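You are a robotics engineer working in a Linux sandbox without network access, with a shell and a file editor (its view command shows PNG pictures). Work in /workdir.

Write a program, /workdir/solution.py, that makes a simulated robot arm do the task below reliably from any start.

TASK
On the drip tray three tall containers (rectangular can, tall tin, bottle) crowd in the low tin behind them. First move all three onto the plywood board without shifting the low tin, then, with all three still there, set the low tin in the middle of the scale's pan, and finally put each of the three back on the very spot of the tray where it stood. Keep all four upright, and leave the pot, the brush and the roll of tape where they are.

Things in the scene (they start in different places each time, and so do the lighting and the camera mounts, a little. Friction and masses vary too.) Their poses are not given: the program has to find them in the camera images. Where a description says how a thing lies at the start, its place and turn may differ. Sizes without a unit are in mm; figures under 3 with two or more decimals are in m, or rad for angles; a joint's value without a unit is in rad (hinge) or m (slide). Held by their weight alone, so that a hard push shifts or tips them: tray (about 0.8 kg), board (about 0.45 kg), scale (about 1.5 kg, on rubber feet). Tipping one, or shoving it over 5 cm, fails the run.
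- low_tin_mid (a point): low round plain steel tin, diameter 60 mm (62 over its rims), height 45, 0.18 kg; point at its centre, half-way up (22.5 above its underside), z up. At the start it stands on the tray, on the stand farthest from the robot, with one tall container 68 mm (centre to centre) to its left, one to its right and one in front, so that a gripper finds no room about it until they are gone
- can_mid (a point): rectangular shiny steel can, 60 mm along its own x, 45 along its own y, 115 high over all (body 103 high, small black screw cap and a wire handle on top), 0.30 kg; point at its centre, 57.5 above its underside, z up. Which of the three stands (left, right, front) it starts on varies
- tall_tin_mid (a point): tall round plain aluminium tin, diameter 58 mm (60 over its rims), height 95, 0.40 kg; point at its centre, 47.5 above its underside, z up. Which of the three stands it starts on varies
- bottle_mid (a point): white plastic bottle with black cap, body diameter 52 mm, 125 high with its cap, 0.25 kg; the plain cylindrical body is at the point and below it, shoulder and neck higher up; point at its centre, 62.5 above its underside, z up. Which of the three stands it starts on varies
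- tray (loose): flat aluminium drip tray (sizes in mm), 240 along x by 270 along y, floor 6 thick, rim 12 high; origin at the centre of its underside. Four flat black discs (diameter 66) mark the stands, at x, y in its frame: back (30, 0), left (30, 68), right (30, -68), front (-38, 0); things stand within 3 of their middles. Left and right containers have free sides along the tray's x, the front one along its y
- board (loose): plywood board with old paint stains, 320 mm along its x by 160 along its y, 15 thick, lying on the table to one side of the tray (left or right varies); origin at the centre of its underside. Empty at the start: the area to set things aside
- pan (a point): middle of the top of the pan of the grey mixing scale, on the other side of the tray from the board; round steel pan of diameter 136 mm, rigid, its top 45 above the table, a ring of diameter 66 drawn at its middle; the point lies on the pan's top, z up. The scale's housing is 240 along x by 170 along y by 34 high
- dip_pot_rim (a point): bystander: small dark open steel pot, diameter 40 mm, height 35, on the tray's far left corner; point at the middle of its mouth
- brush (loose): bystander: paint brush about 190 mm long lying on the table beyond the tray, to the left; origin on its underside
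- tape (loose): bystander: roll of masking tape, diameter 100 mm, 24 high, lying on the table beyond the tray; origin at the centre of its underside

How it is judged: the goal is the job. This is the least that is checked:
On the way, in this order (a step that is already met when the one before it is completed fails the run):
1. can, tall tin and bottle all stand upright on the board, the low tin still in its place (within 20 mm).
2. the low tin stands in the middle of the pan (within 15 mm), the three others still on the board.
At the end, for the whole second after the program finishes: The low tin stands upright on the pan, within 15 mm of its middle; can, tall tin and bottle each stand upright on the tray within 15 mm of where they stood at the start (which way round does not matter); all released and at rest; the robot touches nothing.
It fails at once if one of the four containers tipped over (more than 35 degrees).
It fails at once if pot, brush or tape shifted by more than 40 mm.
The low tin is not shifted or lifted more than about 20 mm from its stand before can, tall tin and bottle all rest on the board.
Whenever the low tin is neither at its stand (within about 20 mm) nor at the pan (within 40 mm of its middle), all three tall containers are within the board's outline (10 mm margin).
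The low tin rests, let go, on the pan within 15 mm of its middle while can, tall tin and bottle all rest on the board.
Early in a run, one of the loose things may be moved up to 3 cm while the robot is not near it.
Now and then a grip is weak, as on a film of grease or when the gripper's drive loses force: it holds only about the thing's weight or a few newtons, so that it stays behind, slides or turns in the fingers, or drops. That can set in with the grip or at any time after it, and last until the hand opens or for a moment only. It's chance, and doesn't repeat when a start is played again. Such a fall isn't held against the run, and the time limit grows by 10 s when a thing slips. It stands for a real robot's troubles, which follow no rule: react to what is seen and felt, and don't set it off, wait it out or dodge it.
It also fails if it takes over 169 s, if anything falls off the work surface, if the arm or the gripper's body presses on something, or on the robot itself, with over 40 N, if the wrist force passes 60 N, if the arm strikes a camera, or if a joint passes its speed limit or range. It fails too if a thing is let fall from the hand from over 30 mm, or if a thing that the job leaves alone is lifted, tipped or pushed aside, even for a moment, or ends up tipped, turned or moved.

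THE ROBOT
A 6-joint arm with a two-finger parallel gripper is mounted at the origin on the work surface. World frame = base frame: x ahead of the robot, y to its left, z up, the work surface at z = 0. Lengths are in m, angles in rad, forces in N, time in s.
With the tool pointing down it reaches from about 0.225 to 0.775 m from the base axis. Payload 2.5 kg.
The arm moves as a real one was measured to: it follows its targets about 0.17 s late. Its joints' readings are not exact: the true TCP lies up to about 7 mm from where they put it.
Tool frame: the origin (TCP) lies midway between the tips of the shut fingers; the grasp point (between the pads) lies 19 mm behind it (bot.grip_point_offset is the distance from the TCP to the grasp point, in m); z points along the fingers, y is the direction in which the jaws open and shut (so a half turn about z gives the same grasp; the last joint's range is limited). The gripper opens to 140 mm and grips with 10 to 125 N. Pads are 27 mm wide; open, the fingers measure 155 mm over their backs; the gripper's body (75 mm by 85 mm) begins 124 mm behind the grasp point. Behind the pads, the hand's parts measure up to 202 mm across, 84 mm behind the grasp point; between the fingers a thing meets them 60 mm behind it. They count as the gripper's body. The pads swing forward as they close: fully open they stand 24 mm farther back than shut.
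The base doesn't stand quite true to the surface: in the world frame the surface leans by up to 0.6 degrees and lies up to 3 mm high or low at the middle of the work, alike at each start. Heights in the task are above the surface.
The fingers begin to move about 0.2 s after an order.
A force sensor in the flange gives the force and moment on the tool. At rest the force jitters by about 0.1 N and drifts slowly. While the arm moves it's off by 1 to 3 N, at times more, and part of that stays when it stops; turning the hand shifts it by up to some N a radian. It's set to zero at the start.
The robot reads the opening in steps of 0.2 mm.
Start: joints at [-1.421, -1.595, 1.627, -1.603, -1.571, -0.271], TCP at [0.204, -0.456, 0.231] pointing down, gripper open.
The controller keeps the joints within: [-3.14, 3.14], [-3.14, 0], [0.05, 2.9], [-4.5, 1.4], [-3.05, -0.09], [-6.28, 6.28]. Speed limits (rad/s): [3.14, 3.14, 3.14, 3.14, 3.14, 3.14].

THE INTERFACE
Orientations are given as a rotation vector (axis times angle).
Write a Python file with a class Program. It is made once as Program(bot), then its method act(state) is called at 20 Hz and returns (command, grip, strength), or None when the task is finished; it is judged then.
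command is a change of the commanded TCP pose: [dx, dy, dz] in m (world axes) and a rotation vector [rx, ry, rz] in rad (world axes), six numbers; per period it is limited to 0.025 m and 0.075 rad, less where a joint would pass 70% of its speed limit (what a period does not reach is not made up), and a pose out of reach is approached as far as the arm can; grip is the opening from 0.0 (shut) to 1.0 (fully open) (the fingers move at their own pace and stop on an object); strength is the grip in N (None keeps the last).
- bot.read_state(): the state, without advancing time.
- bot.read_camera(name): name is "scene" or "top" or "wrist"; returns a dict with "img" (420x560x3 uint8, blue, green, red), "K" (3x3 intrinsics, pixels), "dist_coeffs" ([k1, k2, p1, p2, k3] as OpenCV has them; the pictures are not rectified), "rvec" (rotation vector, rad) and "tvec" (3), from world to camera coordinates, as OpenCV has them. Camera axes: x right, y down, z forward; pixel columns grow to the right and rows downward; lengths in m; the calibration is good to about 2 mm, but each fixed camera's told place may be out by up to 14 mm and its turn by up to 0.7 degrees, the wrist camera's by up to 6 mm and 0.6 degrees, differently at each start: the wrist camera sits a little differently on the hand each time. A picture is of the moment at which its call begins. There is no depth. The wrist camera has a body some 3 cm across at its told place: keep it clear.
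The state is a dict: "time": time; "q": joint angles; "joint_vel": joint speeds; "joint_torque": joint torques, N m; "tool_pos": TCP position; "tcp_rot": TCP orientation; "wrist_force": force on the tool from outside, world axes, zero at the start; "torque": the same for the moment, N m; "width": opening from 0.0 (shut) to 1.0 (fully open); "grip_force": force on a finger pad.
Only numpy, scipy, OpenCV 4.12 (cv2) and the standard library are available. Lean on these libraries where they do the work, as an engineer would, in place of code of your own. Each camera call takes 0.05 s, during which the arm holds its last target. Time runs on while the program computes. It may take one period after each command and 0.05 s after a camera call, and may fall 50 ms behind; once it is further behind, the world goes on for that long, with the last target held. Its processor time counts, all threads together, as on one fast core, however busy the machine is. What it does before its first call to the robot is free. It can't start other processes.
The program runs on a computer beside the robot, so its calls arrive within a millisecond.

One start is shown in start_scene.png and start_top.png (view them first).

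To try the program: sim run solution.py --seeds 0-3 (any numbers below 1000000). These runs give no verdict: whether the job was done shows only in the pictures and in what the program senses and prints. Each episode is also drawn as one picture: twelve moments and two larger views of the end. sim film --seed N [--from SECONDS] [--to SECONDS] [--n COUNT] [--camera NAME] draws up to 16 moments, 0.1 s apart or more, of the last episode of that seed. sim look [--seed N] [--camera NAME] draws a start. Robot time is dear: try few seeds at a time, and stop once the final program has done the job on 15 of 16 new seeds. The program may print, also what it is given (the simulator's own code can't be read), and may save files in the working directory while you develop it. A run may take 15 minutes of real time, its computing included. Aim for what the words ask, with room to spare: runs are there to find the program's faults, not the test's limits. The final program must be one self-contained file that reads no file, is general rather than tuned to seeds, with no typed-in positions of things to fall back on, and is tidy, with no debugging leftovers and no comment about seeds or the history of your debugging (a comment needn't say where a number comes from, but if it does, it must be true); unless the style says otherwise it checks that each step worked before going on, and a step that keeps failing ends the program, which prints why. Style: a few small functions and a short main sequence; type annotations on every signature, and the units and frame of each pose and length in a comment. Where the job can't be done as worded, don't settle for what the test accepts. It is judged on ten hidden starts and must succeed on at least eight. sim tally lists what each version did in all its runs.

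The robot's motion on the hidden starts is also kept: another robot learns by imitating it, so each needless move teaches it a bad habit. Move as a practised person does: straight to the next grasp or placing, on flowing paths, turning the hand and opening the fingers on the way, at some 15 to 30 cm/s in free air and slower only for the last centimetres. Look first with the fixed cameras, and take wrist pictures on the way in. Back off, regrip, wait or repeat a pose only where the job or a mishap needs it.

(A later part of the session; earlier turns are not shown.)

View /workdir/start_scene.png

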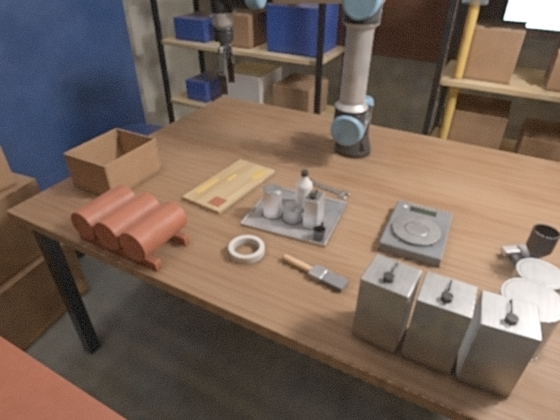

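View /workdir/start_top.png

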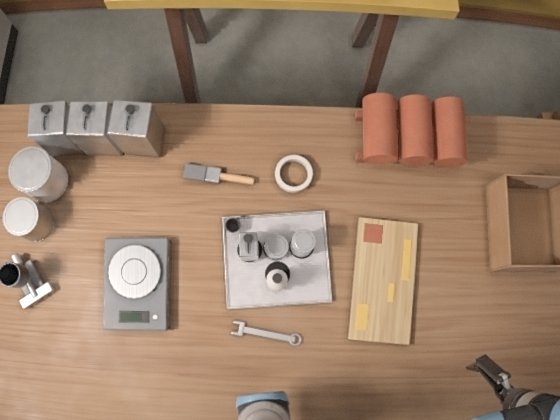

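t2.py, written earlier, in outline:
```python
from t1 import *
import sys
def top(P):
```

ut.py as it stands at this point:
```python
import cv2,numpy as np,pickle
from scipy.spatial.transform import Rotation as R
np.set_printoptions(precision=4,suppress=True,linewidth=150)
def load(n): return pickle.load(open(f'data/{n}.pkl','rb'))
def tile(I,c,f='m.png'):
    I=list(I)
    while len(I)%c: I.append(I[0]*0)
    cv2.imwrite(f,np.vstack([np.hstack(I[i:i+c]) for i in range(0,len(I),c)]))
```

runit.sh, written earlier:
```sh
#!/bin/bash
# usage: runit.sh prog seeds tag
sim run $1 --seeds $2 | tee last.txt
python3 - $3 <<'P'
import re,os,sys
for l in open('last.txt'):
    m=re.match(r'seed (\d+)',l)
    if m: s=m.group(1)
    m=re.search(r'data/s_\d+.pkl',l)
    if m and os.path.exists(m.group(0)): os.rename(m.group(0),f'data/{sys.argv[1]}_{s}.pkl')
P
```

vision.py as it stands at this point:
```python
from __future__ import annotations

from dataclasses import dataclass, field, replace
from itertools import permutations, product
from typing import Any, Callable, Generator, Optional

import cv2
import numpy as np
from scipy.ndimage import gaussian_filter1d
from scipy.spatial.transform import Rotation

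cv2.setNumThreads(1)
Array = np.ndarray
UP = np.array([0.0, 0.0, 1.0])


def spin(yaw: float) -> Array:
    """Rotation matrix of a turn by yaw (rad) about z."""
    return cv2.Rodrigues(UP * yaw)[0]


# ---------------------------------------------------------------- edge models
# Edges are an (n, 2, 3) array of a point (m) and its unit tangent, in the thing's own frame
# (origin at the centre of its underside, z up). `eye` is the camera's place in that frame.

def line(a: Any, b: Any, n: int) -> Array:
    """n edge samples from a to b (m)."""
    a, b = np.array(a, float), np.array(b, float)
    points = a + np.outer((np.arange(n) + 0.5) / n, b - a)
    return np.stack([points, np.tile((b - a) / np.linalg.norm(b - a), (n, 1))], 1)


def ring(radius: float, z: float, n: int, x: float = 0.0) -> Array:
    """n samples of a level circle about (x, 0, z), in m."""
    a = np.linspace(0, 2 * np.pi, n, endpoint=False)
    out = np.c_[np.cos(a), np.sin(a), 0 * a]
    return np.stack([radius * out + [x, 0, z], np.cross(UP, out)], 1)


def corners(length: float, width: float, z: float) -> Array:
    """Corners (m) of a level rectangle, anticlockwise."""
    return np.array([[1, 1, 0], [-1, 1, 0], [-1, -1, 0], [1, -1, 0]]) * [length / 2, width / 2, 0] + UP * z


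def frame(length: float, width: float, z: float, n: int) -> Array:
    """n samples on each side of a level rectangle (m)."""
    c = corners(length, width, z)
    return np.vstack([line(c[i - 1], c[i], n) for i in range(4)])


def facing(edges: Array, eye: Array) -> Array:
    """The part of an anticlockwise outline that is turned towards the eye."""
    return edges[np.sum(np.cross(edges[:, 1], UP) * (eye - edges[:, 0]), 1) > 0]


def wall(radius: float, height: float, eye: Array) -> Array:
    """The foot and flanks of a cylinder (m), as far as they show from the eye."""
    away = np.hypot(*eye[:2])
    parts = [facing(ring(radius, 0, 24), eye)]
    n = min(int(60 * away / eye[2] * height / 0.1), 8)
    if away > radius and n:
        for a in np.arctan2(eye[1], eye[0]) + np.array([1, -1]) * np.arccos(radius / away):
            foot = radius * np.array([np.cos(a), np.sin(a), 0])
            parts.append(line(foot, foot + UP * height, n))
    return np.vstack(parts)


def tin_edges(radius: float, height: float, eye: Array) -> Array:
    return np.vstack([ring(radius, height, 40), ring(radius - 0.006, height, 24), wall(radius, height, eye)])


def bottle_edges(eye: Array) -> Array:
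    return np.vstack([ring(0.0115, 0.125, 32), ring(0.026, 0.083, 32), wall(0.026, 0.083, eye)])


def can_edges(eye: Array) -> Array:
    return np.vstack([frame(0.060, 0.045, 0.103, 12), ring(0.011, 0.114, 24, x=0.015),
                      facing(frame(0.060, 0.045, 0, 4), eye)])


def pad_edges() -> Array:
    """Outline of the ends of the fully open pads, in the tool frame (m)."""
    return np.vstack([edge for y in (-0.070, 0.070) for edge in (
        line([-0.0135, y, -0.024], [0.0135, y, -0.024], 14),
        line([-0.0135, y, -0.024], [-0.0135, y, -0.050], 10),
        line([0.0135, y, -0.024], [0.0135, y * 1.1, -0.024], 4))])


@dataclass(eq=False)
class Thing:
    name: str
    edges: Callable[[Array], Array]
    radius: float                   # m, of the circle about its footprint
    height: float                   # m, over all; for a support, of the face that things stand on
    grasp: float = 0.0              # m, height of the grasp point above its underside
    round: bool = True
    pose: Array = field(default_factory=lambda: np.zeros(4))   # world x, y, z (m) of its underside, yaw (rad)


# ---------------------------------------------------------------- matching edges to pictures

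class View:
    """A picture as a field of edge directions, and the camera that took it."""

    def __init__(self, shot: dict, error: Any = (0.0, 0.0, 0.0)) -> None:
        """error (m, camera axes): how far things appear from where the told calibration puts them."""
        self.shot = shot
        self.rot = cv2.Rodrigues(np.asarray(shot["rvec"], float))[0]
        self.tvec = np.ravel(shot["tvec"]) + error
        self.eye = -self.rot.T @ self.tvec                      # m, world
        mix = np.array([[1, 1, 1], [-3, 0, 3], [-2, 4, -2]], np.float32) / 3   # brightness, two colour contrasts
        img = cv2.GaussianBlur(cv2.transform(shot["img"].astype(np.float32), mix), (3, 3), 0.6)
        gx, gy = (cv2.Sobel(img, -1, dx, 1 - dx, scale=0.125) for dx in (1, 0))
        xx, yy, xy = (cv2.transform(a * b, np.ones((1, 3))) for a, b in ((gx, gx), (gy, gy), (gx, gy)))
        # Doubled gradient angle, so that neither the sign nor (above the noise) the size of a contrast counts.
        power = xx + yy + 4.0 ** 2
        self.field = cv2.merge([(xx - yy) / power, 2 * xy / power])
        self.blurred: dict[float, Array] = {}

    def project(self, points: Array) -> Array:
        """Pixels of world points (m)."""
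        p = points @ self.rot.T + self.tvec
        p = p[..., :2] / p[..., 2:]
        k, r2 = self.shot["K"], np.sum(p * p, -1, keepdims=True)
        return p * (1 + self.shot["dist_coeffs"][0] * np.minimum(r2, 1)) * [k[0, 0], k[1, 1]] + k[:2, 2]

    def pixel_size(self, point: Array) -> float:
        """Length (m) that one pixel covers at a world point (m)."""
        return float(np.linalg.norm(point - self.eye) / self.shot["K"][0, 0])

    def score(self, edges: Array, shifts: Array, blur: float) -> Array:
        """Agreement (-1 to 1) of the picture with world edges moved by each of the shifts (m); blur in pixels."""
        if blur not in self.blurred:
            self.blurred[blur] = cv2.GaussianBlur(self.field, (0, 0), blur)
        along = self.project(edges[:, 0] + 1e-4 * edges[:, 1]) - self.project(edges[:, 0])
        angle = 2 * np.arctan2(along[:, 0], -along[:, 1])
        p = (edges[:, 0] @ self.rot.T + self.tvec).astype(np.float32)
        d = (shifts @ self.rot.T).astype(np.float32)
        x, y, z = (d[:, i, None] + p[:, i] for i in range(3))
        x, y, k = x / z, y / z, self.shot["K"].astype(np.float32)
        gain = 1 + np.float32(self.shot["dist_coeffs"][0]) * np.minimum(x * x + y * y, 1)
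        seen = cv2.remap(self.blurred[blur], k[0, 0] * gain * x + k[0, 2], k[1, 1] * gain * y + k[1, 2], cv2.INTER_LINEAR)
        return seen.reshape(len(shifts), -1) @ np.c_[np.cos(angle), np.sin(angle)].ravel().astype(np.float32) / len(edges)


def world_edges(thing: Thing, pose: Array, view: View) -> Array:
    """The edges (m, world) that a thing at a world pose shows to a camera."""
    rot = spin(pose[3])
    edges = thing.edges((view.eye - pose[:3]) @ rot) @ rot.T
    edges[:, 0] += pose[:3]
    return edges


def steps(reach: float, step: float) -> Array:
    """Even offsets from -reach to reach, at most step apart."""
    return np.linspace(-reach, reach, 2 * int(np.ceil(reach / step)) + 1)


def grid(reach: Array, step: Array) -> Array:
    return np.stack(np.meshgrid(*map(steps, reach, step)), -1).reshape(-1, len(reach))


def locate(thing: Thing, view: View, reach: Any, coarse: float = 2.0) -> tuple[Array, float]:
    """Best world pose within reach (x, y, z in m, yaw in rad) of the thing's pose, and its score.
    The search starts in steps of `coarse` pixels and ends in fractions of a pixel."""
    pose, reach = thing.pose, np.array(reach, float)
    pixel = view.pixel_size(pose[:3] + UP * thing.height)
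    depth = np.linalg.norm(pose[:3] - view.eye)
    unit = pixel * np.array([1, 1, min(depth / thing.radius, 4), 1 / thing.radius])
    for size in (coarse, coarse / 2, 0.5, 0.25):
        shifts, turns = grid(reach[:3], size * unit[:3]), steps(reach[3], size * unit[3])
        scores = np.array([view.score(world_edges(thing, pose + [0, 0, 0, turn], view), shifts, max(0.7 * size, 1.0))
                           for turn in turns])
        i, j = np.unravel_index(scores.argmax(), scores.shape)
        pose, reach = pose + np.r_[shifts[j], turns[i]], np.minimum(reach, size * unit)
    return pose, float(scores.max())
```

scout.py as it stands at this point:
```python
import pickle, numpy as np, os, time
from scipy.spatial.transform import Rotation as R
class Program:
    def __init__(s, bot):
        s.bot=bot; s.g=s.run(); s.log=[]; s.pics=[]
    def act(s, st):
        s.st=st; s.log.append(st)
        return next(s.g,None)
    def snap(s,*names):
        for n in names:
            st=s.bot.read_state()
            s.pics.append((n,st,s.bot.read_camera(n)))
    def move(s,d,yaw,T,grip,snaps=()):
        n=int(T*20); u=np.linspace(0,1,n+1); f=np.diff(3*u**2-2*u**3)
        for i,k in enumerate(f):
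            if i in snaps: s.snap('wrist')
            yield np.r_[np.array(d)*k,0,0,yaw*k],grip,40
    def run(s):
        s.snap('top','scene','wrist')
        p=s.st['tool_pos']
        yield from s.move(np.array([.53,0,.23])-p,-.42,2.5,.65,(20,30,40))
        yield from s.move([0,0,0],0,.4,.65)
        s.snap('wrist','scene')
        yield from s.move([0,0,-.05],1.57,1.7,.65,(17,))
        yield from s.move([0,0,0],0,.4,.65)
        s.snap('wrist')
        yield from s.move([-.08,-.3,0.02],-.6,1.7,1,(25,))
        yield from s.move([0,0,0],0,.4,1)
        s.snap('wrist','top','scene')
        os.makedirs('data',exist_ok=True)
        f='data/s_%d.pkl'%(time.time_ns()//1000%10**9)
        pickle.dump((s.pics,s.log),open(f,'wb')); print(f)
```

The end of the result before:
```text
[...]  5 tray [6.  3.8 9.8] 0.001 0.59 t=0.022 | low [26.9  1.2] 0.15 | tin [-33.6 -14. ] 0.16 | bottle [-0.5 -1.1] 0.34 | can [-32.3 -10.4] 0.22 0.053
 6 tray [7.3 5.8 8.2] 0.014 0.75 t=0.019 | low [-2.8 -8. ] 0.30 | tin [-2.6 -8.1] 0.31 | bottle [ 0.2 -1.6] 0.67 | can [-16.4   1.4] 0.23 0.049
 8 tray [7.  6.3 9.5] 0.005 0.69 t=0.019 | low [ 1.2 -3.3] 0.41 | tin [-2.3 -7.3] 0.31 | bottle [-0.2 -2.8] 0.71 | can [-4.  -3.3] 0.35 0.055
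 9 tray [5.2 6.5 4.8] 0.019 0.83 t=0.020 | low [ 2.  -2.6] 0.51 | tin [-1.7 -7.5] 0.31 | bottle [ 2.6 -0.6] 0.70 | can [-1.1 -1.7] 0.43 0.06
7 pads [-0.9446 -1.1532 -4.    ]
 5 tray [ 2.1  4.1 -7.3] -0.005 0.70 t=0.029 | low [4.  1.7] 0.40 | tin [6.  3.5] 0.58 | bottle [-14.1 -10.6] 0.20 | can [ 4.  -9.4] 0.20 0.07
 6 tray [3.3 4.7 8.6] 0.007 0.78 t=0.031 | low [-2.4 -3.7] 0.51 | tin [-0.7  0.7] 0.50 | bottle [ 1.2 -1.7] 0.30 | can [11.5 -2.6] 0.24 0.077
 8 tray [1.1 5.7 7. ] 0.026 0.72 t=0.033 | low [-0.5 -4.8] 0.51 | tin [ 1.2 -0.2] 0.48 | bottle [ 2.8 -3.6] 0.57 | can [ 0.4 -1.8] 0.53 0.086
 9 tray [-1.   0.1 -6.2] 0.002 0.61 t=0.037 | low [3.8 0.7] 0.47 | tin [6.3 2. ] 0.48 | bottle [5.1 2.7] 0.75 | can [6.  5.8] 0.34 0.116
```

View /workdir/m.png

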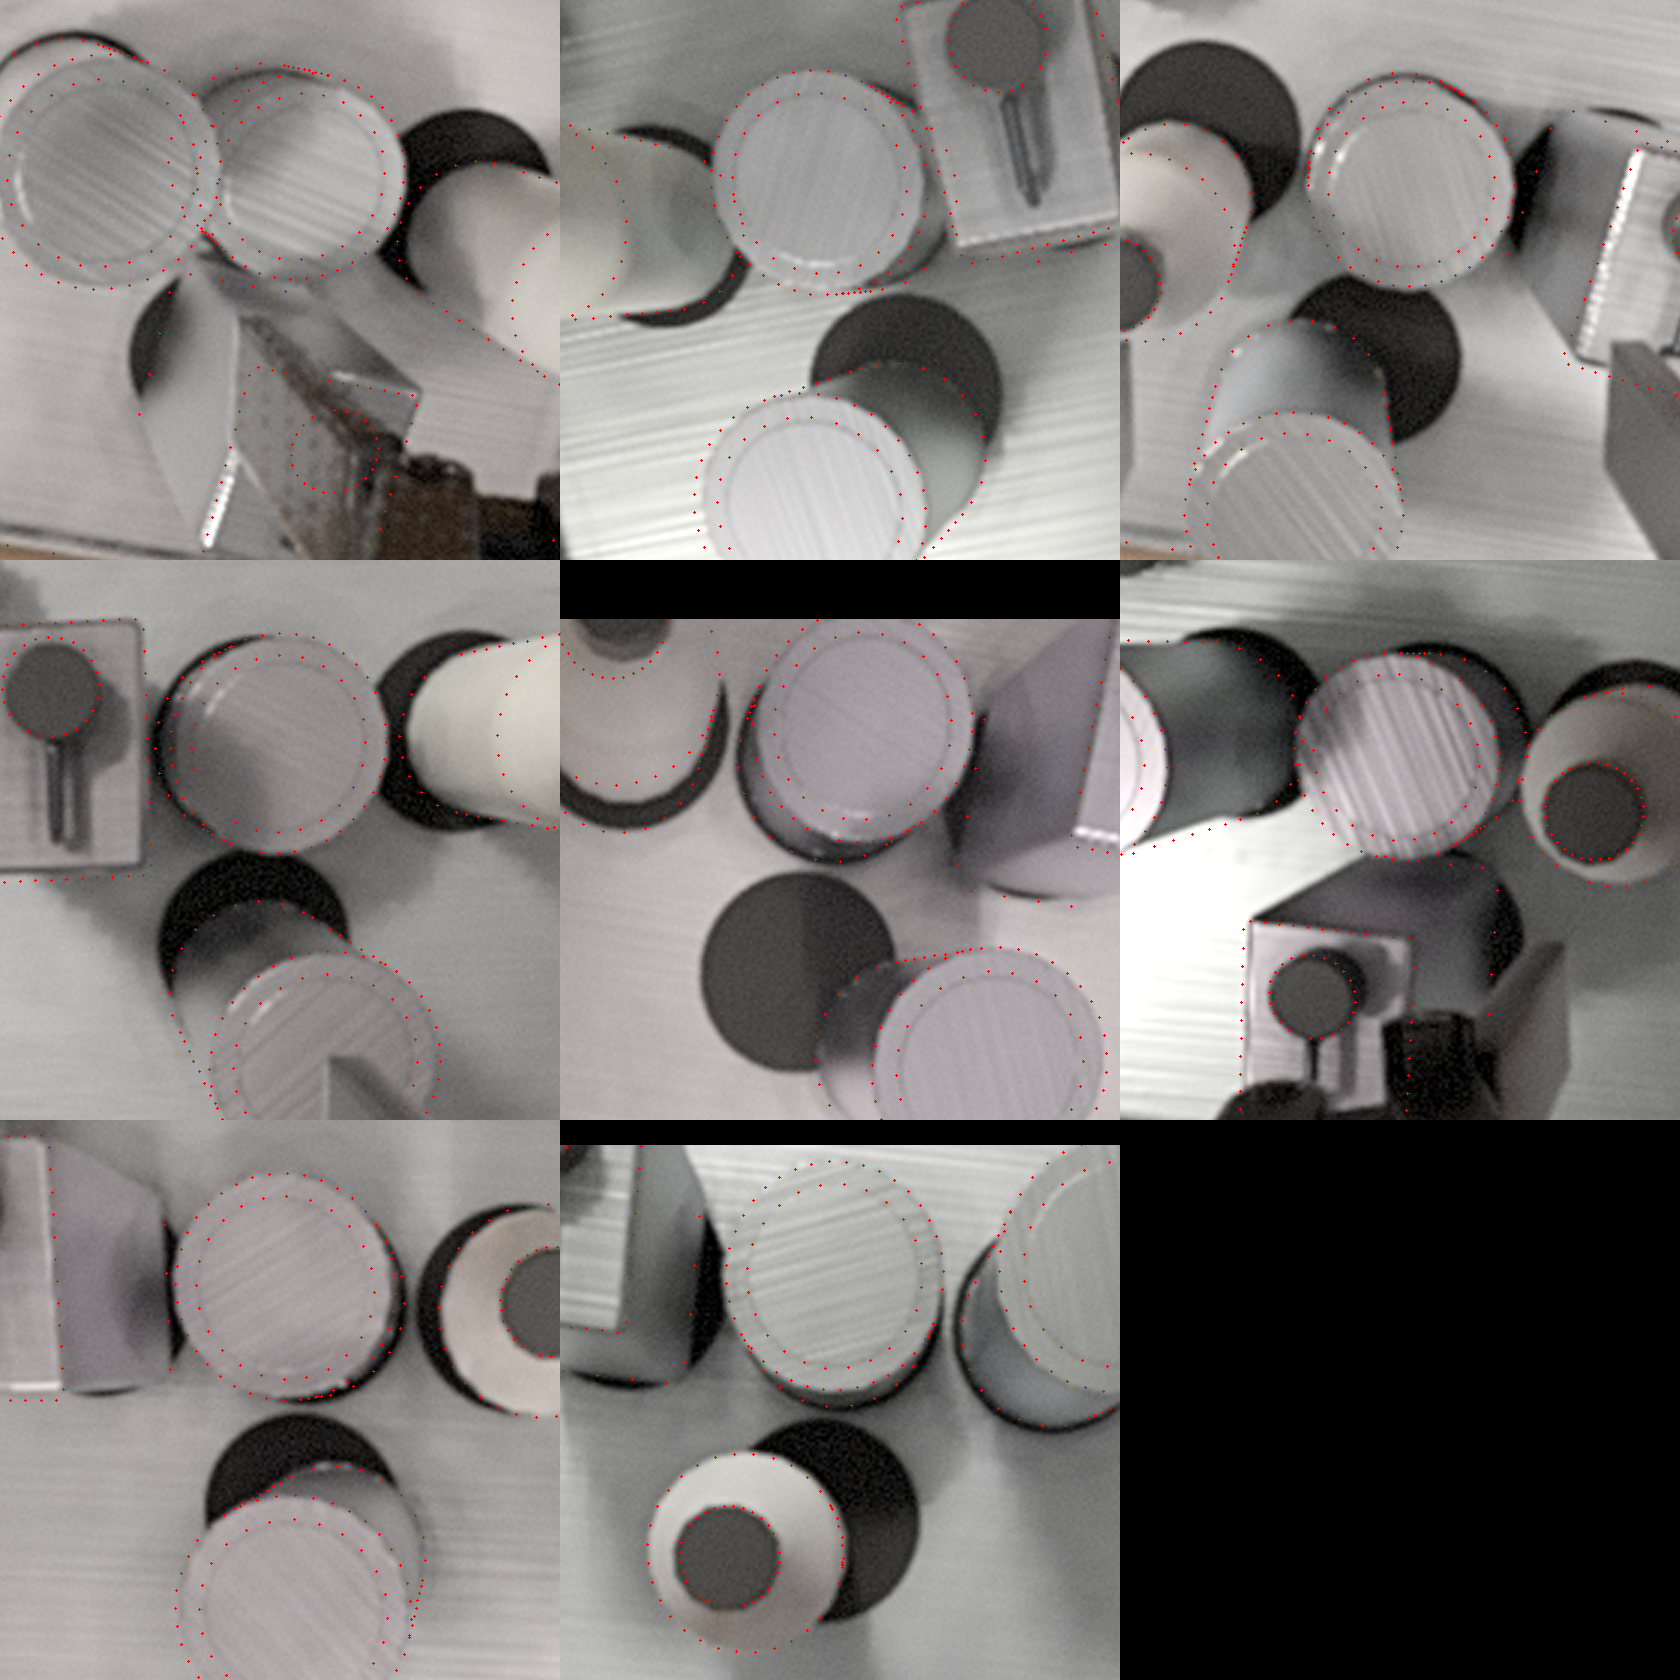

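```bash
cd /workdir; sed -i 's/mix = np.array(\[\[1, 1, 1\], \[-3, 0, 3\], \[-2, 4, -2\]\], np.float32) \/ 3 /mix = np.array([[1, 1, 1], [-CH, 0, CH], [-CH*.6, CH*1.2, -CH*.6]], np.float32) \/ 3 /; s/4.0 \*\* 2/FL ** 2/; s/^UP = /CH,FL=3,4\nUP = /' vision.py
cat > t3.py <<'E'
from t2 import *
import vision
D=[]
for s in range(8):
    P,L=load(f'sc_{s}'); T0=top(P); err,et=pads(P)
    for i in (6,8,9):
        T={k:replace(t) for k,t in T0.items()}
        v=View(P[i][2],err)
        p,sc=locate(T['tray'],v,[.04,.04,0,.03],3); d=p-T0['tray'].pose; T['tray'].pose=p
        for n in ('low','tin','bottle','can'):
            T[n].pose=T[n].pose+np.r_[d[:3],0]
            T[n].pose,sc=locate(T[n],v,[.012,.012,0.01,0 if T[n].round else .2],1)
            if sc>.36: D.append((s,i,n,T[n].pose,sc,P[i][2],err))
        D.append((s,i,'tray',p,0,P[i][2],err))
pickle.dump(D,open('D.pkl','wb'))
for n in ('low','tin','bottle','can'): print(n,[(d[0],round(d[3][2]*1000-6)) for d in D if d[2]==n])
T=mk()
for ch,fl in product((3,1.5,.7),(4,2.5,1.5,1)):
    vision.CH,vision.FL=ch,fl; o=f'{ch} {fl}'
    for n in ('low','tin','bottle','can'):
        r=[]
        for s,i,m,p,sc,shot,err in D:
            if m!=n: continue
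            v=View(shot,err); g=grid([.035,.035,0],[.001,.001,1]); S=v.score(world_edges(T[n],p,v),g,1.0); far=np.linalg.norm(g,axis=1)>.008
            r.append((S[~far].max(),S[~far].max()/S[far].max()))
        r=np.array(r); o+=f' | {n} {r[:,0].mean():.2f} {r[:,1].mean():.2f} {r[:,1].min():.2f}'
    print(o)
E
OMP_NUM_THREADS=1 python3 t3.py
```

```text
low [(0, -6), (0, -15), (0, -14), (1, -3), (1, -6), (2, -2), (2, -2), (2, 5), (3, -2), (3, -1), (3, -1), (4, -11), (4, -8), (4, -9), (5, -6), (5, -9), (6, -8), (6, -4), (7, -1), (7, -4), (7, -4)]
tin [(0, 17), (0, -2), (0, -4), (1, 5), (1, -6), (2, -8), (3, -5), (3, -8), (4, -7), (4, -2), (4, -3), (5, -11), (7, -5), (7, -4), (7, -3)]
bottle [(0, -8), (0, 0), (0, -5), (1, -3), (2, -13), (2, -6), (2, -2), (3, -7), (3, -13), (3, -2), (4, -8), (4, -3), (4, -15), (5, -8), (5, -15), (5, -1), (6, 0), (6, 8), (6, -3), (7, -2), (7, -2)]
can [(0, -14), (0, -14), (1, -11), (1, -13), (2, -5), (2, -11), (2, -12), (3, -16), (3, -13), (3, -16), (4, 1), (4, -12), (5, -5), (5, -12), (6, -9), (6, -12), (7, -13), (7, -15)]
3 4 | low 0.49 1.43 1.16 | tin 0.50 1.71 1.25 | bottle 0.54 1.75 1.04 | can 0.57 2.02 1.78
3 2.5 | low 0.54 1.38 1.12 | tin 0.57 1.70 1.26 | bottle 0.59 1.75 1.08 | can 0.62 2.02 1.73
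3 1.5 | low 0.58 1.35 1.10 | tin 0.61 1.66 1.26 | bottle 0.63 1.74 1.08 | can 0.64 2.00 1.70
3 1 | low 0.60 1.33 1.09 | tin 0.64 1.62 1.26 | bottle 0.65 1.72 1.07 | can 0.66 1.98 1.69
1.5 4 | low 0.49 1.42 1.15 | tin 0.50 1.70 1.25 | bottle 0.53 1.73 1.03 | can 0.56 2.04 1.76
1.5 2.5 | low 0.54 1.38 1.12 | tin 0.56 1.70 1.25 | bottle 0.58 1.73 1.06 | can 0.61 2.03 1.70
1.5 1.5 | low 0.58 1.34 1.09 | tin 0.61 1.66 1.25 | bottle 0.61 1.71 1.07 | can 0.64 2.00 1.66
1.5 1 | low 0.60 1.32 1.08 | tin 0.63 1.62 1.25 | bottle 0.63 1.70 1.06 | can 0.65 1.98 1.65
0.7 4 | low 0.49 1.42 1.15 | tin 0.50 1.70 1.25 | bottle 0.52 1.71 1.02 | can 0.56 2.04 1.73
0.7 2.5 | low 0.54 1.38 1.11 | tin 0.56 1.69 1.25 | bottle 0.57 1.71 1.06 | can 0.60 2.03 1.66
0.7 1.5 | low 0.58 1.34 1.09 | tin 0.61 1.66 1.25 | bottle 0.60 1.70 1.07 | can 0.63 1.99 1.62
0.7 1 | low 0.59 1.32 1.08 | tin 0.63 1.62 1.25 | bottle 0.62 1.68 1.06 | can 0.64 1.97 1.60
```

```bash
cd /workdir; python3 - <<'E'
s=open('vision.py').read()
s=s.replace("CH,FL=3,4\n","").replace("[-CH, 0, CH], [-CH*.6, CH*1.2, -CH*.6]","[-3, 0, 3], [-2, 4, -2]").replace("FL ** 2","3.0 ** 2")
s=s.replace("frame(0.060, 0.045, 0.103, 12), ring(0.011,","frame(0.059, 0.0435, 0.103, 12), ring(0.0108,").replace("-0.024]","-0.026]").replace("ring(0.0115,","ring(0.0113,")
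open('vision.py','w').write(s)
E
cat > rest.py <<'E'


# ---------------------------------------------------------------- what is known of the scene

class Failure(Exception):
    """A step that cannot be done; its text says why."""


def to_world(frame_pose: Array, local: Array) -> Array:
    """World pose of a pose given in a thing's frame."""
    return frame_pose + np.r_[spin(frame_pose[3]) @ local[:3], local[3]]


def to_local(frame_pose: Array, pose: Array) -> Array:
    """A world pose in a thing's frame."""
    return np.r_[(pose - frame_pose)[:3] @ spin(frame_pose[3]), pose[3] - frame_pose[3]]


def hand_pose(state: dict) -> Array:
    """World pose of the TCP as the joints read; its yaw is that of the tool's x axis."""
    rot = Rotation.from_rotvec(state["tcp_rot"]).as_matrix()
    return np.r_[state["tool_pos"], np.arctan2(rot[1, 0], rot[0, 0])]


STANDS = np.array([[0.030, 0, 0.006, 0], [0.030, 0.068, 0.006, 0], [0.030, -0.068, 0.006, 0], [-0.038, 0, 0.006, 0]])


class Scene:
    def __init__(self, bot: Any) -> None:
        self.bot = bot
        self.tray = Thing("tray", lambda eye: frame(0.240, 0.270, 0.012, 16), 0.18, 0.006, round=False)
        self.board = Thing("board", lambda eye: frame(0.320, 0.160, 0.015, 16), 0.18, 0.015, round=False)
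        self.pan = Thing("pan", lambda eye: np.vstack([ring(0.068, 0.045, 40), ring(0.033, 0.045, 24)]), 0.068, 0.045)
        self.pot = Thing("pot", lambda eye: ring(0.020, 0.035, 24), 0.020, 0.035)
        self.low = Thing("low tin", lambda eye: tin_edges(0.031, 0.045, eye), 0.031, 0.045, 0.029)
        self.tall = [Thing("can", can_edges, 0.0375, 0.115, 0.072, round=False),
                     Thing("tall tin", lambda eye: tin_edges(0.030, 0.095, eye), 0.030, 0.095, 0.062),
                     Thing("bottle", bottle_edges, 0.026, 0.125, 0.072)]
        self.error = {"top": np.zeros(3), "wrist": np.zeros(3)}
        self.aligned = False

    def view(self, camera: str) -> View:
        return View(self.bot.read_camera(camera), self.error[camera])

    def others(self, thing: Thing) -> list[Thing]:
        return [t for t in (*self.tall, self.low, self.pot) if t is not thing]

    def find_all(self) -> None:
        view = self.view("top")
        self.top_rot = view.rot
        for thing in (self.tray, self.board, self.pan):
            thing.pose = np.array([sum(REACH) / 2, 0, 0, 0])
            if not update(thing, view, (0.25, 0.55, 0, 0.5), 0.45, 4):
                raise Failure(f"the top camera does not show the {thing.name}")
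        self.pot.pose = to_world(self.tray.pose, np.array([0.095, 0.110, 0.006, 0]))
        self.low.pose = to_world(self.tray.pose, STANDS[0])
        for thing in (self.pot, self.low):
            update(thing, view, (0.012, 0.012, 0, 0), 0.3)
        fits = {(thing, k): locate(replace(thing, pose=to_world(self.tray.pose, STANDS[k])), view, (0.048, 0.048, 0, 0.35), 1.5)
                for thing in self.tall for k in (1, 2, 3)}
        best = max(permutations(self.tall), key=lambda order: sum(fits[t, k][1] for k, t in enumerate(order, 1)))
        for k, thing in enumerate(best, 1):
            thing.pose = fits[thing, k][0]
        left, right, front = best
        self.tall = [left, front, right] if to_local(self.tray.pose, self.board.pose)[1] > 0 else [right, front, left]

    def calibrate_wrist(self) -> None:
        state, view = self.bot.read_state(), self.view("wrist")
        edges = pad_edges() @ Rotation.from_rotvec(state["tcp_rot"]).as_matrix().T
        edges[:, 0] += state["tool_pos"]
        shifts = grid(np.full(3, 0.009), np.array([0.0007, 0.0007, 0.001]))
        scores = view.score(edges, shifts, 1.0)
        if scores.max() < 0.4:
            raise Failure("the wrist camera does not show the fingertips")
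        self.error["wrist"] = view.rot @ shifts[scores.argmax()]

    def align(self, view: View) -> None:
        before = self.tray.pose
        if update(self.tray, view, (0.04, 0.04, 0, 0.02), 0.4, 4):
            shift = (self.tray.pose - before) * [1, 1, 0, 0]
            for thing in (self.board, self.pan, self.pot, self.low, *self.tall):
                thing.pose = thing.pose + shift
            self.tray.pose = before + shift
            self.error["top"] -= self.top_rot @ shift[:3]
            self.aligned = True

    def survey(self) -> None:
        view, before = self.view("top"), self.board.pose
        update(self.pan, view, (0.04, 0.04, 0, 0), 0.4)
        update(self.board, view, (0.04, 0.04, 0, 0.15), 0.45, 3)
        if np.linalg.norm((self.board.pose - before)[:2]) > 0.006:
            for thing in self.tall:
                if within(self.board, thing.pose, 0):
                    update(thing, view, (0.035, 0.035, 0, 0.15), 0.35)


def within(support: Thing, pose: Array, margin: float) -> bool:
    x, y = np.abs(to_local(support.pose, pose)[:2])
    return x < 0.16 - margin and y < 0.08 - margin


def update(thing: Thing, view: View, reach: Any, least: float, coarse: float = 2.0) -> bool:
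    pose, score = locate(thing, view, np.array(reach) * [1, 1, 1, not thing.round], coarse)
    trace('update', thing, view, pose, score)
    if score >= least:
        thing.pose = np.r_[pose[:2], thing.pose[2], pose[3]]
    return score >= least


def trace(*a): pass

# ---------------------------------------------------------------- planning

REACH = (0.25, 0.75)
PERIOD = 0.05
TRAVEL_Z = 0.185
METRIC = np.array([1, 1, 1, 0.22])


def gaps(points: Array, radius: float, obstacles: list[Thing]) -> Array:
    """Least level gap (m) between discs at world points (m) and the obstacles."""
    return np.min([np.linalg.norm(points[..., :2] - t.pose[:2], axis=-1) - t.radius for t in obstacles], 0) - radius


def finger_gaps(points: Array, yaws: Array, opening: float, obstacles: list[Thing]) -> Array:
    jaw = np.stack([-np.sin(yaws), np.cos(yaws)], -1) * (opening / 2 + 0.008)
    return np.minimum(*(gaps(points[..., :2] + side * jaw, 0.016, obstacles) for side in (1, -1)))


def best_yaw(pose: Array, yaws: Array, present: float, obstacles: list[Thing]) -> float:
    yaws = yaws[(yaws > -4.0) & (yaws < 0.9)]
    lack = np.maximum(0.022 - finger_gaps(pose, yaws, 0.09, obstacles), 0)
    return float(yaws[np.argmin(np.abs(yaws - present) + 200 * lack)])


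def arc(start: Array, goal: Array, thing: Thing, obstacles: list[Thing]) -> Array:
    t = np.linspace(0, 1, 25)[:, None]
    span = goal - start
    angles = np.arctan2(span[1], span[0]) + np.radians([0, 25, -25, 50, -50, 75, -75, 100, -100])
    arms = np.vstack([np.c_[np.cos(angles), np.sin(angles), np.zeros((9, 2))] * k * np.hypot(*span[:2]) for k in (0.25, 0.5)])
    arms[:, 2:] = span[2:] / 3
    paths = ((1 - t) ** 3 * start + 3 * (1 - t) ** 2 * t * (start + arms)[:, None, None]
             + 3 * (1 - t) * t ** 2 * (goal - arms)[None, :, None] + t ** 3 * goal).reshape(-1, len(t), 4)
    tall = [o for o in obstacles if o.height > 0.06]
    room = np.minimum(gaps(paths, thing.radius, obstacles), finger_gaps(paths, paths[..., 3], 0.06, tall))
    step = np.linalg.norm(np.diff(paths[..., :2], axis=1), axis=-1)
    cost = np.sum(step * (1 + (np.maximum(0.025 - room[:, 1:], 0) / 0.008) ** 2), 1)
    return paths[cost.argmin()]


def timed(points: Array, rounding: float, speed: float, creep: float = 0.0) -> tuple[Array, Array]:
    length = np.r_[0, np.cumsum(np.linalg.norm(np.diff(points, axis=0) * METRIC, axis=1))]
    s = np.linspace(0, length[-1], int(length[-1] / 0.001) + 3)
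    path = np.stack([np.interp(s, length, column) for column in points.T], 1)
    pad = int(4 * rounding / 0.001) + 1
    path = gaussian_filter1d(np.pad(path, ((pad, pad), (0, 0)), "reflect", reflect_type="odd"), rounding / 0.001, axis=0)[pad:-pad]
    s = np.r_[0, np.cumsum(np.linalg.norm(np.diff(path, axis=0) * METRIC, axis=1) + 1e-9)]
    bend = np.linalg.norm(np.gradient(np.gradient(path[:, :3], s, axis=0), s, axis=0), axis=1)
    v2 = np.minimum(speed ** 2, ACCEL / (bend + 1e-6))
    v2[s > s[-1] - creep] = CREEP ** 2
    v2[[0, -1]] = 0
    v2 = np.min(v2 + 2 * ACCEL * np.abs(s[:, None] - s), 1)
    v = np.sqrt(v2)
    t = np.r_[0, np.cumsum(2 * np.diff(s) / (v[1:] + v[:-1]))]
    ticks = np.linspace(0, t[-1], int(t[-1] / PERIOD) + 2)[1:]
    return np.stack([np.interp(ticks, t, column) for column in path.T], 1), s[-1] - np.interp(ticks, t, s)


ACCEL, CREEP = 0.7, 0.015
Moves = Generator[tuple, None, Any]


def level(pose: Array, z: float) -> Array:
    return np.r_[pose[:2], z, pose[3]]


class Program:
    def __init__(self, bot: Any) -> None:
        self.bot, self.scene = bot, Scene(bot)
        self.state = bot.read_state()
        self.target = hand_pose(self.state)
        self.opening = 0.14
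        self.moves = self.job()

    def act(self, state: dict) -> Optional[tuple]:
        self.state = state
        try:
            return next(self.moves, None)
        except Failure as why:
            print(f"Stopped: {why}")
            return None

    def order(self, target: Array) -> tuple:
        step, self.target = target - self.target, target
        return np.r_[step[:3], 0, 0, step[3]], self.opening / 0.14, 25.0

    def until(self, done: Callable[[], bool], limit: float) -> Moves:
        end = self.state["time"] + limit
        while not done() and self.state["time"] < end:
            yield self.order(self.target)

    def job(self) -> Moves:
        scene = self.scene
        scene.calibrate_wrist()
        scene.find_all()
        self.homes = {}
        for thing, x in zip(scene.tall, (0.095, 0, -0.095)):
            yield from self.pick(thing)
            yield from self.place(thing, scene.board, self.slot(thing, x))
        yield from self.pick(scene.low)
        yield from self.place(scene.low, scene.pan, np.array([0, 0, scene.pan.height, 0]))
        for thing in reversed(scene.tall):
            yield from self.pick(thing)
            yield from self.place(thing, scene.tray, self.homes[thing])
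        for pose in timed(np.array([self.target, level(self.target, TRAVEL_Z)]), 0.01, 0.25)[0]:
            yield self.order(pose)
        yield from self.until(lambda: False, 0.3)

    def slot(self, thing: Thing, x: float) -> Array:
        board = self.scene.board
        spots = np.array([[a, b, board.height, 0] for a, b in grid(np.array([0.11, 0.03]), np.full(2, 0.005))])
        world = spots[:, :3] @ spin(board.pose[3]).T + board.pose[:3]
        lack = np.maximum(0.03 - gaps(world, thing.radius, self.scene.others(thing)), 0) + np.maximum(np.hypot(*world.T[:2]) - REACH[1], 0)
        return spots[np.argmin(np.hypot(spots[:, 0] - x, spots[:, 1]) + 10 * lack)]

    def pick(self, thing: Thing) -> Moves:
        scene = self.scene
        yaws = thing.pose[3] + np.pi / 2 * np.arange(-8, 9) if not thing.round else self.target[3] + steps(np.pi, 0.05)
        yaw = best_yaw(thing.pose, yaws, self.target[3], scene.others(thing))
        grip = np.array([0, 0, thing.grasp - self.bot.grip_point_offset, yaw - thing.pose[3]])
        goal = thing.pose + grip
        start = level(self.target, max(TRAVEL_Z, self.target[2]))
        path, left = timed(np.array([self.target, start, level(goal, TRAVEL_Z), goal]), 0.03, 0.28)
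        drop = TRAVEL_Z - goal[2]
        looks = ([drop + 0.07] if not scene.aligned else []) + [drop - 0.02, thing.height - thing.grasp]
        shift = np.zeros(4)
        for pose, rest in zip(path, left):
            if rest < drop + 0.2:
                self.opening = 0.092
            if looks and rest < looks[0]:
                looks.pop(0)
                view = scene.view("wrist")
                if not scene.aligned:
                    scene.align(view)
                else:
                    update(thing, view, (0.014, 0.014, 0.006, 0.08), 0.3, 3)
            shift += 0.3 * (thing.pose + grip - goal - shift)
            yield self.order(pose + shift)
        self.homes.setdefault(thing, to_local(scene.tray.pose, thing.pose))
        self.opening = 0.0
        yield self.order(thing.pose + grip)
        scene.survey()
        yield from self.until(lambda: self.state["grip_force"] > 15, 1.0)
        trace('grip', self.state)
        self.in_hand(thing)

    def in_hand(self, thing: Thing) -> Array:
        hand = hand_pose(self.bot.read_state())
        view = self.scene.view("wrist")
        pose = np.r_[hand[:2], hand[2] + self.bot.grip_point_offset - thing.grasp, thing.pose[3] + hand[3] - self.grip_yaw(thing)]
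        found, score = locate(replace(thing, pose=pose), view, (0.008, 0.008, 0.02, 0), 3)
        trace('hand', thing, view, found, score, to_local(level(hand, pose[2]), found))

    def grip_yaw(self, thing):
        if self.opening == 0 and getattr(self, 'held', None) is not thing:
            self.held, self.gy = thing, self.target[3]
        return self.gy

    def place(self, thing: Thing, support: Thing, spot: Array) -> Moves:
        scene = self.scene
        grip = self.target - thing.pose
        grip[:2] = 0
        goal = to_world(support.pose, spot) + grip
        yaws = self.target[3] + steps(np.pi, 0.05)
        if support is scene.tray and not thing.round:
            yaws = goal[3] + np.pi * np.arange(-4, 5)
        goal[3] = best_yaw(goal, yaws, self.target[3], scene.others(thing))
        z = max(goal[2], self.target[2]) + 0.022
        across = arc(level(self.target, z), level(goal, z), thing, scene.others(thing))
        path, left = timed(np.vstack([self.target, across, level(goal, goal[2] - 0.01)]), 0.012, 0.25, 0.014)
        shift, base, lifted, looked, z0 = np.zeros(4), [], False, False, self.target[2]
        before = to_world(support.pose, spot)
        for pose, rest in zip(path, left):
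            if not lifted and self.state["tool_pos"][2] > z0 + 0.008:
                lifted = True
                self.in_hand(thing)
            if not looked and rest < 0.09:
                looked = True
                self.in_hand(thing)
                if support is scene.pan:
                    update(support, scene.view("wrist"), (0.02, 0.02, 0, 0), 0.2, 3)
            force = self.state["wrist_force"][2]
            if rest > 0.014:
                base.append(force)
            elif force > np.median(base[-8:]) + 4:
                break
            shift += 0.3 * ((to_world(support.pose, spot) - before) * [1, 1, 0, 0] - shift)
            yield self.order(pose + shift)
        trace('touch', self.state, self.target - goal)
        self.opening, width = 0.092, self.state["width"]
        yield self.order(level(self.target, self.state["tool_pos"][2]))
        thing.pose = self.target - grip
        self.held = None
        yield from self.until(lambda: self.state["width"] > width + 0.07, 1.0)
        update(thing, scene.view("wrist"), (0.012, 0.012, 0.006, 0.08), 0.3, 3)
E
cat > devtail.py <<'E'


import pickle, time, os
_P=Program; _EV=[]; _LOG=[]; _PICS=[]
def trace(kind,*a):
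    t=_LOG[-1][0]['time'] if _LOG else 0
    if kind in('update','hand'):
        th,v,pose,sc=a[:4]
        uv=v.project(world_edges(th,pose,v)[:,0])
        _EV.append((t,kind,th.name,v.shot['idx'],uv,pose,sc,(pose-th.pose) if kind=='update' else a[4]))
    else: _EV.append((t,kind,*a))
class _B:
    def __init__(s,b): s.b=b; s.grip_point_offset=b.grip_point_offset
    def read_state(s): return s.b.read_state()
    def read_camera(s,n):
        st=s.b.read_state(); c=s.b.read_camera(n); c['idx']=len(_PICS); _PICS.append((n,st,c)); return c
class Program(_P):
    def __init__(s,bot): super().__init__(_B(bot))
    def act(s,st):
        _LOG.append([st,None,None])
        try: r=super().act(st)
        except Exception:
            import traceback; print(traceback.format_exc()); r=None
        _LOG[-1][1:]=[s.target.copy(),r]
        if r is None or st['time']>165:
            f='data/s_%d.pkl'%(time.time_ns()//1000%10**9)
            pickle.dump((_PICS,_LOG,_EV),open(f,'wb')); print(f); return None
        return r
E
cat > rep.py <<'E'
from ut import *
import sys
P,L,EV=load(sys.argv[1]); I=[]
for e in EV:
    if e[1] in('update','hand'):
        t,k,n,i,uv,pose,sc,d=e
        print(f'{t:6.2f} {k:6} {n:9} {P[i][0]:5} #{i} sc={sc:.2f} pose={np.round(pose,4)} d={np.round(d[:3]*1000,1)} {d[3]:.2f}')
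        if P[i][0]=='wrist':
            im=P[i][2]['img'].copy()
            for u in uv: cv2.circle(im,tuple(np.int32(np.round(u))),1,(0,0,255),-1)
            im=cv2.resize(im[90:420,120:460],(280,272),interpolation=cv2.INTER_AREA); cv2.putText(im,f'{t:.1f} {k} {sc:.2f}',(4,16),0,.55,(0,255,0),2); I.append(im)
    elif e[1] in('grip','touch'): print(f'{e[0]:6.2f} {e[1]}',round(e[2]['width']*140,1),round(e[2]['grip_force'],1),e[2]['wrist_force'],e[2]['tool_pos'],*e[3:])
    else: print(e)
tile(I[:49],7)
E
cat vision.py rest.py devtail.py > dev.py; time ./runit.sh dev.py 0 a; python3 rep.py a_0
```

```text
seed 0: ran (49.24 s, 0.19 s of it while the program computed)
  peaks (forces smoothed over 0.04 s; joint_speed as a share of its limit): {'wrist_N': 18.69, 'joint_speed': 0.33}
  printed:
    data/s_739704920.pkl
seed 0 drawn, picture: /workdir/pics/film_10_0.png
1 run
  0.00 update tray      top   #1 sc=0.90 pose=[ 0.5181 -0.0942  0.     -0.2007] d=[ 18.1 -94.2   0. ] -0.20
  0.00 update board     top   #1 sc=0.89 pose=[0.4732 0.2489 0.     0.0484] d=[-26.8 248.9   0. ] 0.05
  0.00 update pan       top   #1 sc=0.82 pose=[ 0.53   -0.3838  0.      0.    ] d=[  30.  -383.8    0. ] 0.00
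  0.00 update pot       top   #1 sc=0.84 pose=[ 0.6251 -0.0094  0.006  -0.2007] d=[-8. -4.  0.] 0.00
  0.00 update low tin   top   #1 sc=0.42 pose=[ 0.5502 -0.0987  0.006  -0.2007] d=[2.7 1.5 0. ] 0.00
  2.29 update tray      wrist #2 sc=0.75 pose=[ 0.5189 -0.0977  0.     -0.1892] d=[ 0.8 -3.5  0. ] 0.01
  2.79 update tall tin  wrist #3 sc=0.43 pose=[ 0.5573 -0.0326  0.0079  0.0125] d=[-0.8 -0.2  1.9] 0.00
  3.14 update tall tin  wrist #4 sc=0.47 pose=[ 0.5571 -0.0318  0.0067  0.0125] d=[-0.2  0.8  0.7] 0.00
  3.59 update pan       top   #5 sc=0.80 pose=[ 0.5308 -0.3872  0.      0.    ] d=[0. 0. 0.] 0.00
  3.59 update board     top   #5 sc=0.89 pose=[0.484  0.2582 0.     0.0484] d=[ 9.9 12.7  0. ] 0.00
  3.89 grip 57.5 18.5 [ 1.3864 -3.8453 23.5109] [ 0.5571 -0.0318  0.0494]
  3.89 hand   tall tin  wrist #6 sc=0.48 pose=[ 0.5565 -0.0313  0.0071  0.0125] d=[-0.1 -0.8  0.9] 2.16
  4.24 hand   tall tin  wrist #7 sc=0.51 pose=[ 0.5561 -0.0312  0.0164  0.0124] d=[ 0.2 -0.5  1.4] 2.16
  5.34 hand   tall tin  wrist #8 sc=0.43 pose=[0.5522 0.1584 0.0387 0.0125] d=[ 0.4 -0.   1.9] 2.16
  6.29 touch 57.3 26.2 [ 2.3039 -4.6876  6.6043] [0.5787 0.2624 0.0591] [-0.     -0.0001 -0.0014 -0.    ]
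  6.54 update tall tin  wrist #9 sc=0.48 pose=[0.5787 0.2637 0.0149 0.0125] d=[-0.1  1.1 -0.9] 0.00
  8.99 update can       wrist #10 sc=0.66 pose=[ 0.4779 -0.0898  0.0098 -0.2639] d=[-2.6  0.   3.8] -0.06
  9.29 update can       wrist #11 sc=0.68 pose=[ 0.4772 -0.0892  0.0097 -0.2728] d=[-0.7  0.7  3.7] -0.01
  9.79 update pan       top   #12 sc=0.79 pose=[ 0.5308 -0.3872  0.      0.    ] d=[0. 0. 0.] 0.00
  9.79 update board     top   #12 sc=0.87 pose=[0.484  0.2582 0.     0.0448] d=[0. 0. 0.] -0.00
 10.19 grip 44.6 25.8 [ 2.876  -9.5126  3.1181] [ 0.4773 -0.0892  0.0594]
 10.19 hand   can       wrist #13 sc=0.58 pose=[ 0.4766 -0.0885  0.0102  6.0105] d=[ 0.9 -0.5  4.1] 3.14
 10.54 hand   can       wrist #14 sc=0.59 pose=[ 0.4759 -0.0878  0.0197  6.0104] d=[ 1.  -0.5  4.5] 3.14
 11.84 hand   can       wrist #15 sc=0.60 pose=[0.4617 0.151  0.0365 6.0105] d=[-1.8 -1.2 -0.5] 3.14
 12.84 touch 44.6 26.9 [ -1.3286 -12.7284  14.0427] [0.479  0.2577 0.0686] [-0.     -0.0001 -0.0021  0.    ]
 13.09 update can       wrist #16 sc=0.67 pose=[ 0.4816  0.2573  0.014  -0.2517] d=[ 2.7 -0.6 -1.4] 0.02
 15.64 update bottle    wrist #17 sc=0.64 pose=[ 0.5186 -0.1766  0.0113 -0.514 ] d=[-3.6  0.5  5.3] 0.00
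 15.94 update bottle    wrist #18 sc=0.52 pose=[ 0.5182 -0.1773  0.0101 -0.514 ] d=[-0.3 -0.6  4.1] 0.00
 16.44 update pan       top   #19 sc=0.81 pose=[ 0.5308 -0.3872  0.      0.    ] d=[0. 0. 0.] 0.00
 16.44 update board     top   #19 sc=0.86 pose=[0.484  0.2582 0.     0.0448] d=[0. 0. 0.] 0.00
 16.79 grip 50.6 25.1 [ 4.363  -4.6268  3.4942] [ 0.5184 -0.1774  0.0596]
 16.79 hand   bottle    wrist #20 sc=0.39 pose=[ 0.5157 -0.1786  0.0166 -0.514 ] d=[ 2.9 -0.8 10.2] 1.95
 17.14 hand   bottle    wrist #21 sc=0.40 pose=[ 0.5148 -0.1784  0.0255 -0.514 ] d=[ 3.1 -0.6 10.4] 1.95
 18.89 hand   bottle    wrist #22 sc=0.37 pose=[ 0.4048  0.1491  0.0403 -0.514 ] d=[-0.7 -0.9  3.4] 1.95
 19.94 touch 50.6 26.0 [ 1.8318 -7.5658  8.2103] [0.3839 0.2535 0.0675] [ 0.     -0.0001 -0.0029 -0.    ]
 20.19 update bottle    wrist #23 sc=0.50 pose=[ 0.385   0.2538  0.0143 -0.514 ] d=[1.  0.2 0. ] 0.00
 22.44 update low tin   wrist #24 sc=0.56 pose=[ 0.547  -0.1006  0.0072 -0.2007] d=[-4.   1.6  1.2] 0.00
 23.04 update low tin   wrist #25 sc=0.41 pose=[ 0.5432 -0.1038  0.0003 -0.2007] d=[-3.8 -3.2 -5.7] 0.00
 23.39 update pan       top   #26 sc=0.80 pose=[ 0.5308 -0.3872  0.      0.    ] d=[0. 0. 0.] 0.00
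 23.39 update board     top   #26 sc=0.86 pose=[0.484  0.2582 0.     0.0484] d=[0. 0. 0.] 0.00
 23.69 grip 59.0 24.7 [ 2.8918 -3.5758  9.9094] [ 0.5433 -0.1037  0.0164]
 23.69 hand   low tin   wrist #27 sc=0.32 pose=[ 0.5415 -0.1044 -0.0241 -0.2007] d=[  1.8  -0.6 -30.3] 2.27
 24.04 hand   low tin   wrist #28 sc=0.34 pose=[ 0.5392 -0.1048 -0.0124 -0.2007] d=[  3.6  -1.3 -27.7] 2.27
 25.24 hand   low tin   wrist #29 sc=0.33 pose=[ 0.5396 -0.2761  0.0658 -0.2008] d=[-5.4 -0.8 -1. ] 2.27
 25.24 update pan       wrist #30 sc=0.63 pose=[ 0.5317 -0.3875  0.      0.    ] d=[ 0.8 -0.3  0. ] 0.00
 26.19 touch 58.8 26.3 [ 3.4139 -3.3877  6.5302] [ 0.5316 -0.387   0.0568] [ 0.0008 -0.0002 -0.0007  0.    ]
 26.44 update low tin   wrist #31 sc=0.41 pose=[ 0.5283 -0.387   0.0472 -0.2007] d=[-3.4  0.4  0.5] 0.00
 29.69 update bottle    wrist #32 sc=0.65 pose=[ 0.3874  0.2565  0.0055 -0.514 ] d=[ 2.4  2.7 -8.8] 0.00
 29.94 update bottle    wrist #33 sc=0.68 pose=[ 0.3855  0.254   0.0122 -0.514 ] d=[-1.9 -2.6 -2.2] 0.00
 30.44 update pan       top   #34 sc=0.72 pose=[ 0.531  -0.3875  0.      0.    ] d=[-0.7  0.   0. ] 0.00
 30.44 update board     top   #34 sc=0.55 pose=[0.4853 0.2567 0.     0.0642] d=[ 1.3 -1.4  0. ] 0.02
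 30.79 grip 50.6 24.5 [ 2.347  -5.6521  6.8713] [0.3857 0.2541 0.0679]
 30.79 hand   bottle    wrist #35 sc=0.43 pose=[ 0.3833  0.2525  0.0206 -0.514 ] d=[ 2.8 -0.3  5.9] 1.95
 31.14 hand   bottle    wrist #36 sc=0.44 pose=[ 0.3835  0.2509  0.0279 -0.5139] d=[ 2.6 -0.2  5. ] 1.95
 32.79 hand   bottle    wrist #37 sc=0.33 pose=[ 0.4869 -0.0807  0.0384 -0.5141] d=[ 1.8 -0.8  2.1] 1.95
 33.79 touch 50.6 25.9 [ 4.8736 -3.2717  7.3455] [ 0.5181 -0.1771  0.0601] [-0.      0.     -0.0013  0.    ]
 34.04 update bottle    wrist #38 sc=0.36 pose=[ 0.517  -0.1775  0.0117 -0.514 ] d=[-1.2 -0.2  4.7] 0.00
 36.64 update can       wrist #39 sc=0.70 pose=[ 0.4818  0.2573  0.0116 -0.2757] d=[ 0.2  0.  -3.7] -0.02
 36.89 update can       wrist #40 sc=0.73 pose=[ 0.4819  0.2571  0.0117 -0.2713] d=[ 0.1 -0.2 -3.7] 0.00
 37.39 update pan       top   #41 sc=0.71 pose=[ 0.531  -0.3875  0.      0.    ] d=[0. 0. 0.] 0.00
 37.39 update board     top   #41 sc=0.58 pose=[ 0.4862  0.2661  0.     -0.0108] d=[1.  9.4 0. ] -0.07
 37.39 update tall tin  top   #41 sc=0.64 pose=[0.5862 0.2575 0.0159 0.0125] d=[ 7.5 -6.2  0. ] 0.00
 37.39 update can       top   #41 sc=0.25 pose=[ 0.5131  0.2846  0.0154 -0.4692] d=[31.2 27.4  0. ] -0.20
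 37.79 grip 44.6 25.7 [  2.042  -11.1722   2.7257] [0.482  0.2571 0.0687]
 37.79 hand   can       wrist #42 sc=0.63 pose=[0.4822 0.2585 0.0133 6.0118] d=[ 0.2 -1.5 -2.3] 3.14
 38.14 hand   can       wrist #43 sc=0.62 pose=[0.4818 0.2569 0.0219 6.012 ] d=[ 0.2 -1.5 -1.8] 3.14
 39.39 hand   can       wrist #44 sc=0.57 pose=[0.479  0.0092 0.0353 6.0108] d=[ 0.2 -1.3 -1.8] 3.14
 40.44 touch 44.6 26.5 [ 0.7877 -9.3376 10.5625] [ 0.4772 -0.0891  0.0594] [ 0.      0.     -0.0021  0.    ]
 40.69 update can       wrist #45 sc=0.59 pose=[ 0.4748 -0.088   0.0094 -0.2461] d=[-2.4  1.2  3.2] 0.03
 42.89 update tall tin  wrist #46 sc=0.55 pose=[0.5798 0.2608 0.0114 0.0125] d=[-6.4  3.2 -4.5] 0.00
 43.24 update tall tin  wrist #47 sc=0.58 pose=[0.58   0.2608 0.0122 0.0125] d=[ 0.2  0.  -3.7] 0.00
 43.69 update pan       top   #48 sc=0.70 pose=[ 0.531  -0.3875  0.      0.    ] d=[0. 0. 0.] 0.00
 43.69 update board     top   #48 sc=0.40 pose=[0.4828 0.2609 0.     0.0569] d=[-3.4 -5.2  0. ] 0.07
 44.04 grip 57.3 26.0 [  2.3312 -10.7642   2.5319] [0.5802 0.2608 0.0594]
 44.04 hand   tall tin  wrist #49 sc=0.55 pose=[0.5802 0.2616 0.0155 6.2957] d=[ 0.2 -0.7 -0.7] 3.43
 44.39 hand   tall tin  wrist #50 sc=0.54 pose=[0.5795 0.26   0.0237 6.2963] d=[ 0.2 -0.8 -0.5] 3.43
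 45.44 hand   tall tin  wrist #51 sc=0.54 pose=[0.5518 0.0639 0.0367 6.3835] d=[ 0.5 -0.8 -0.9] 3.43
 46.44 touch 57.3 26.6 [ 1.5728 -7.2624  8.9867] [ 0.5569 -0.0316  0.05  ] [-0.      0.     -0.0014 -0.    ]
 46.69 update tall tin  wrist #52 sc=0.50 pose=[ 0.557  -0.0309  0.0061  0.1621] d=[-0.2  0.8 -0.7] 0.00

real	1m3.851s
user	0m0.085s
sys	0m0.008s
```

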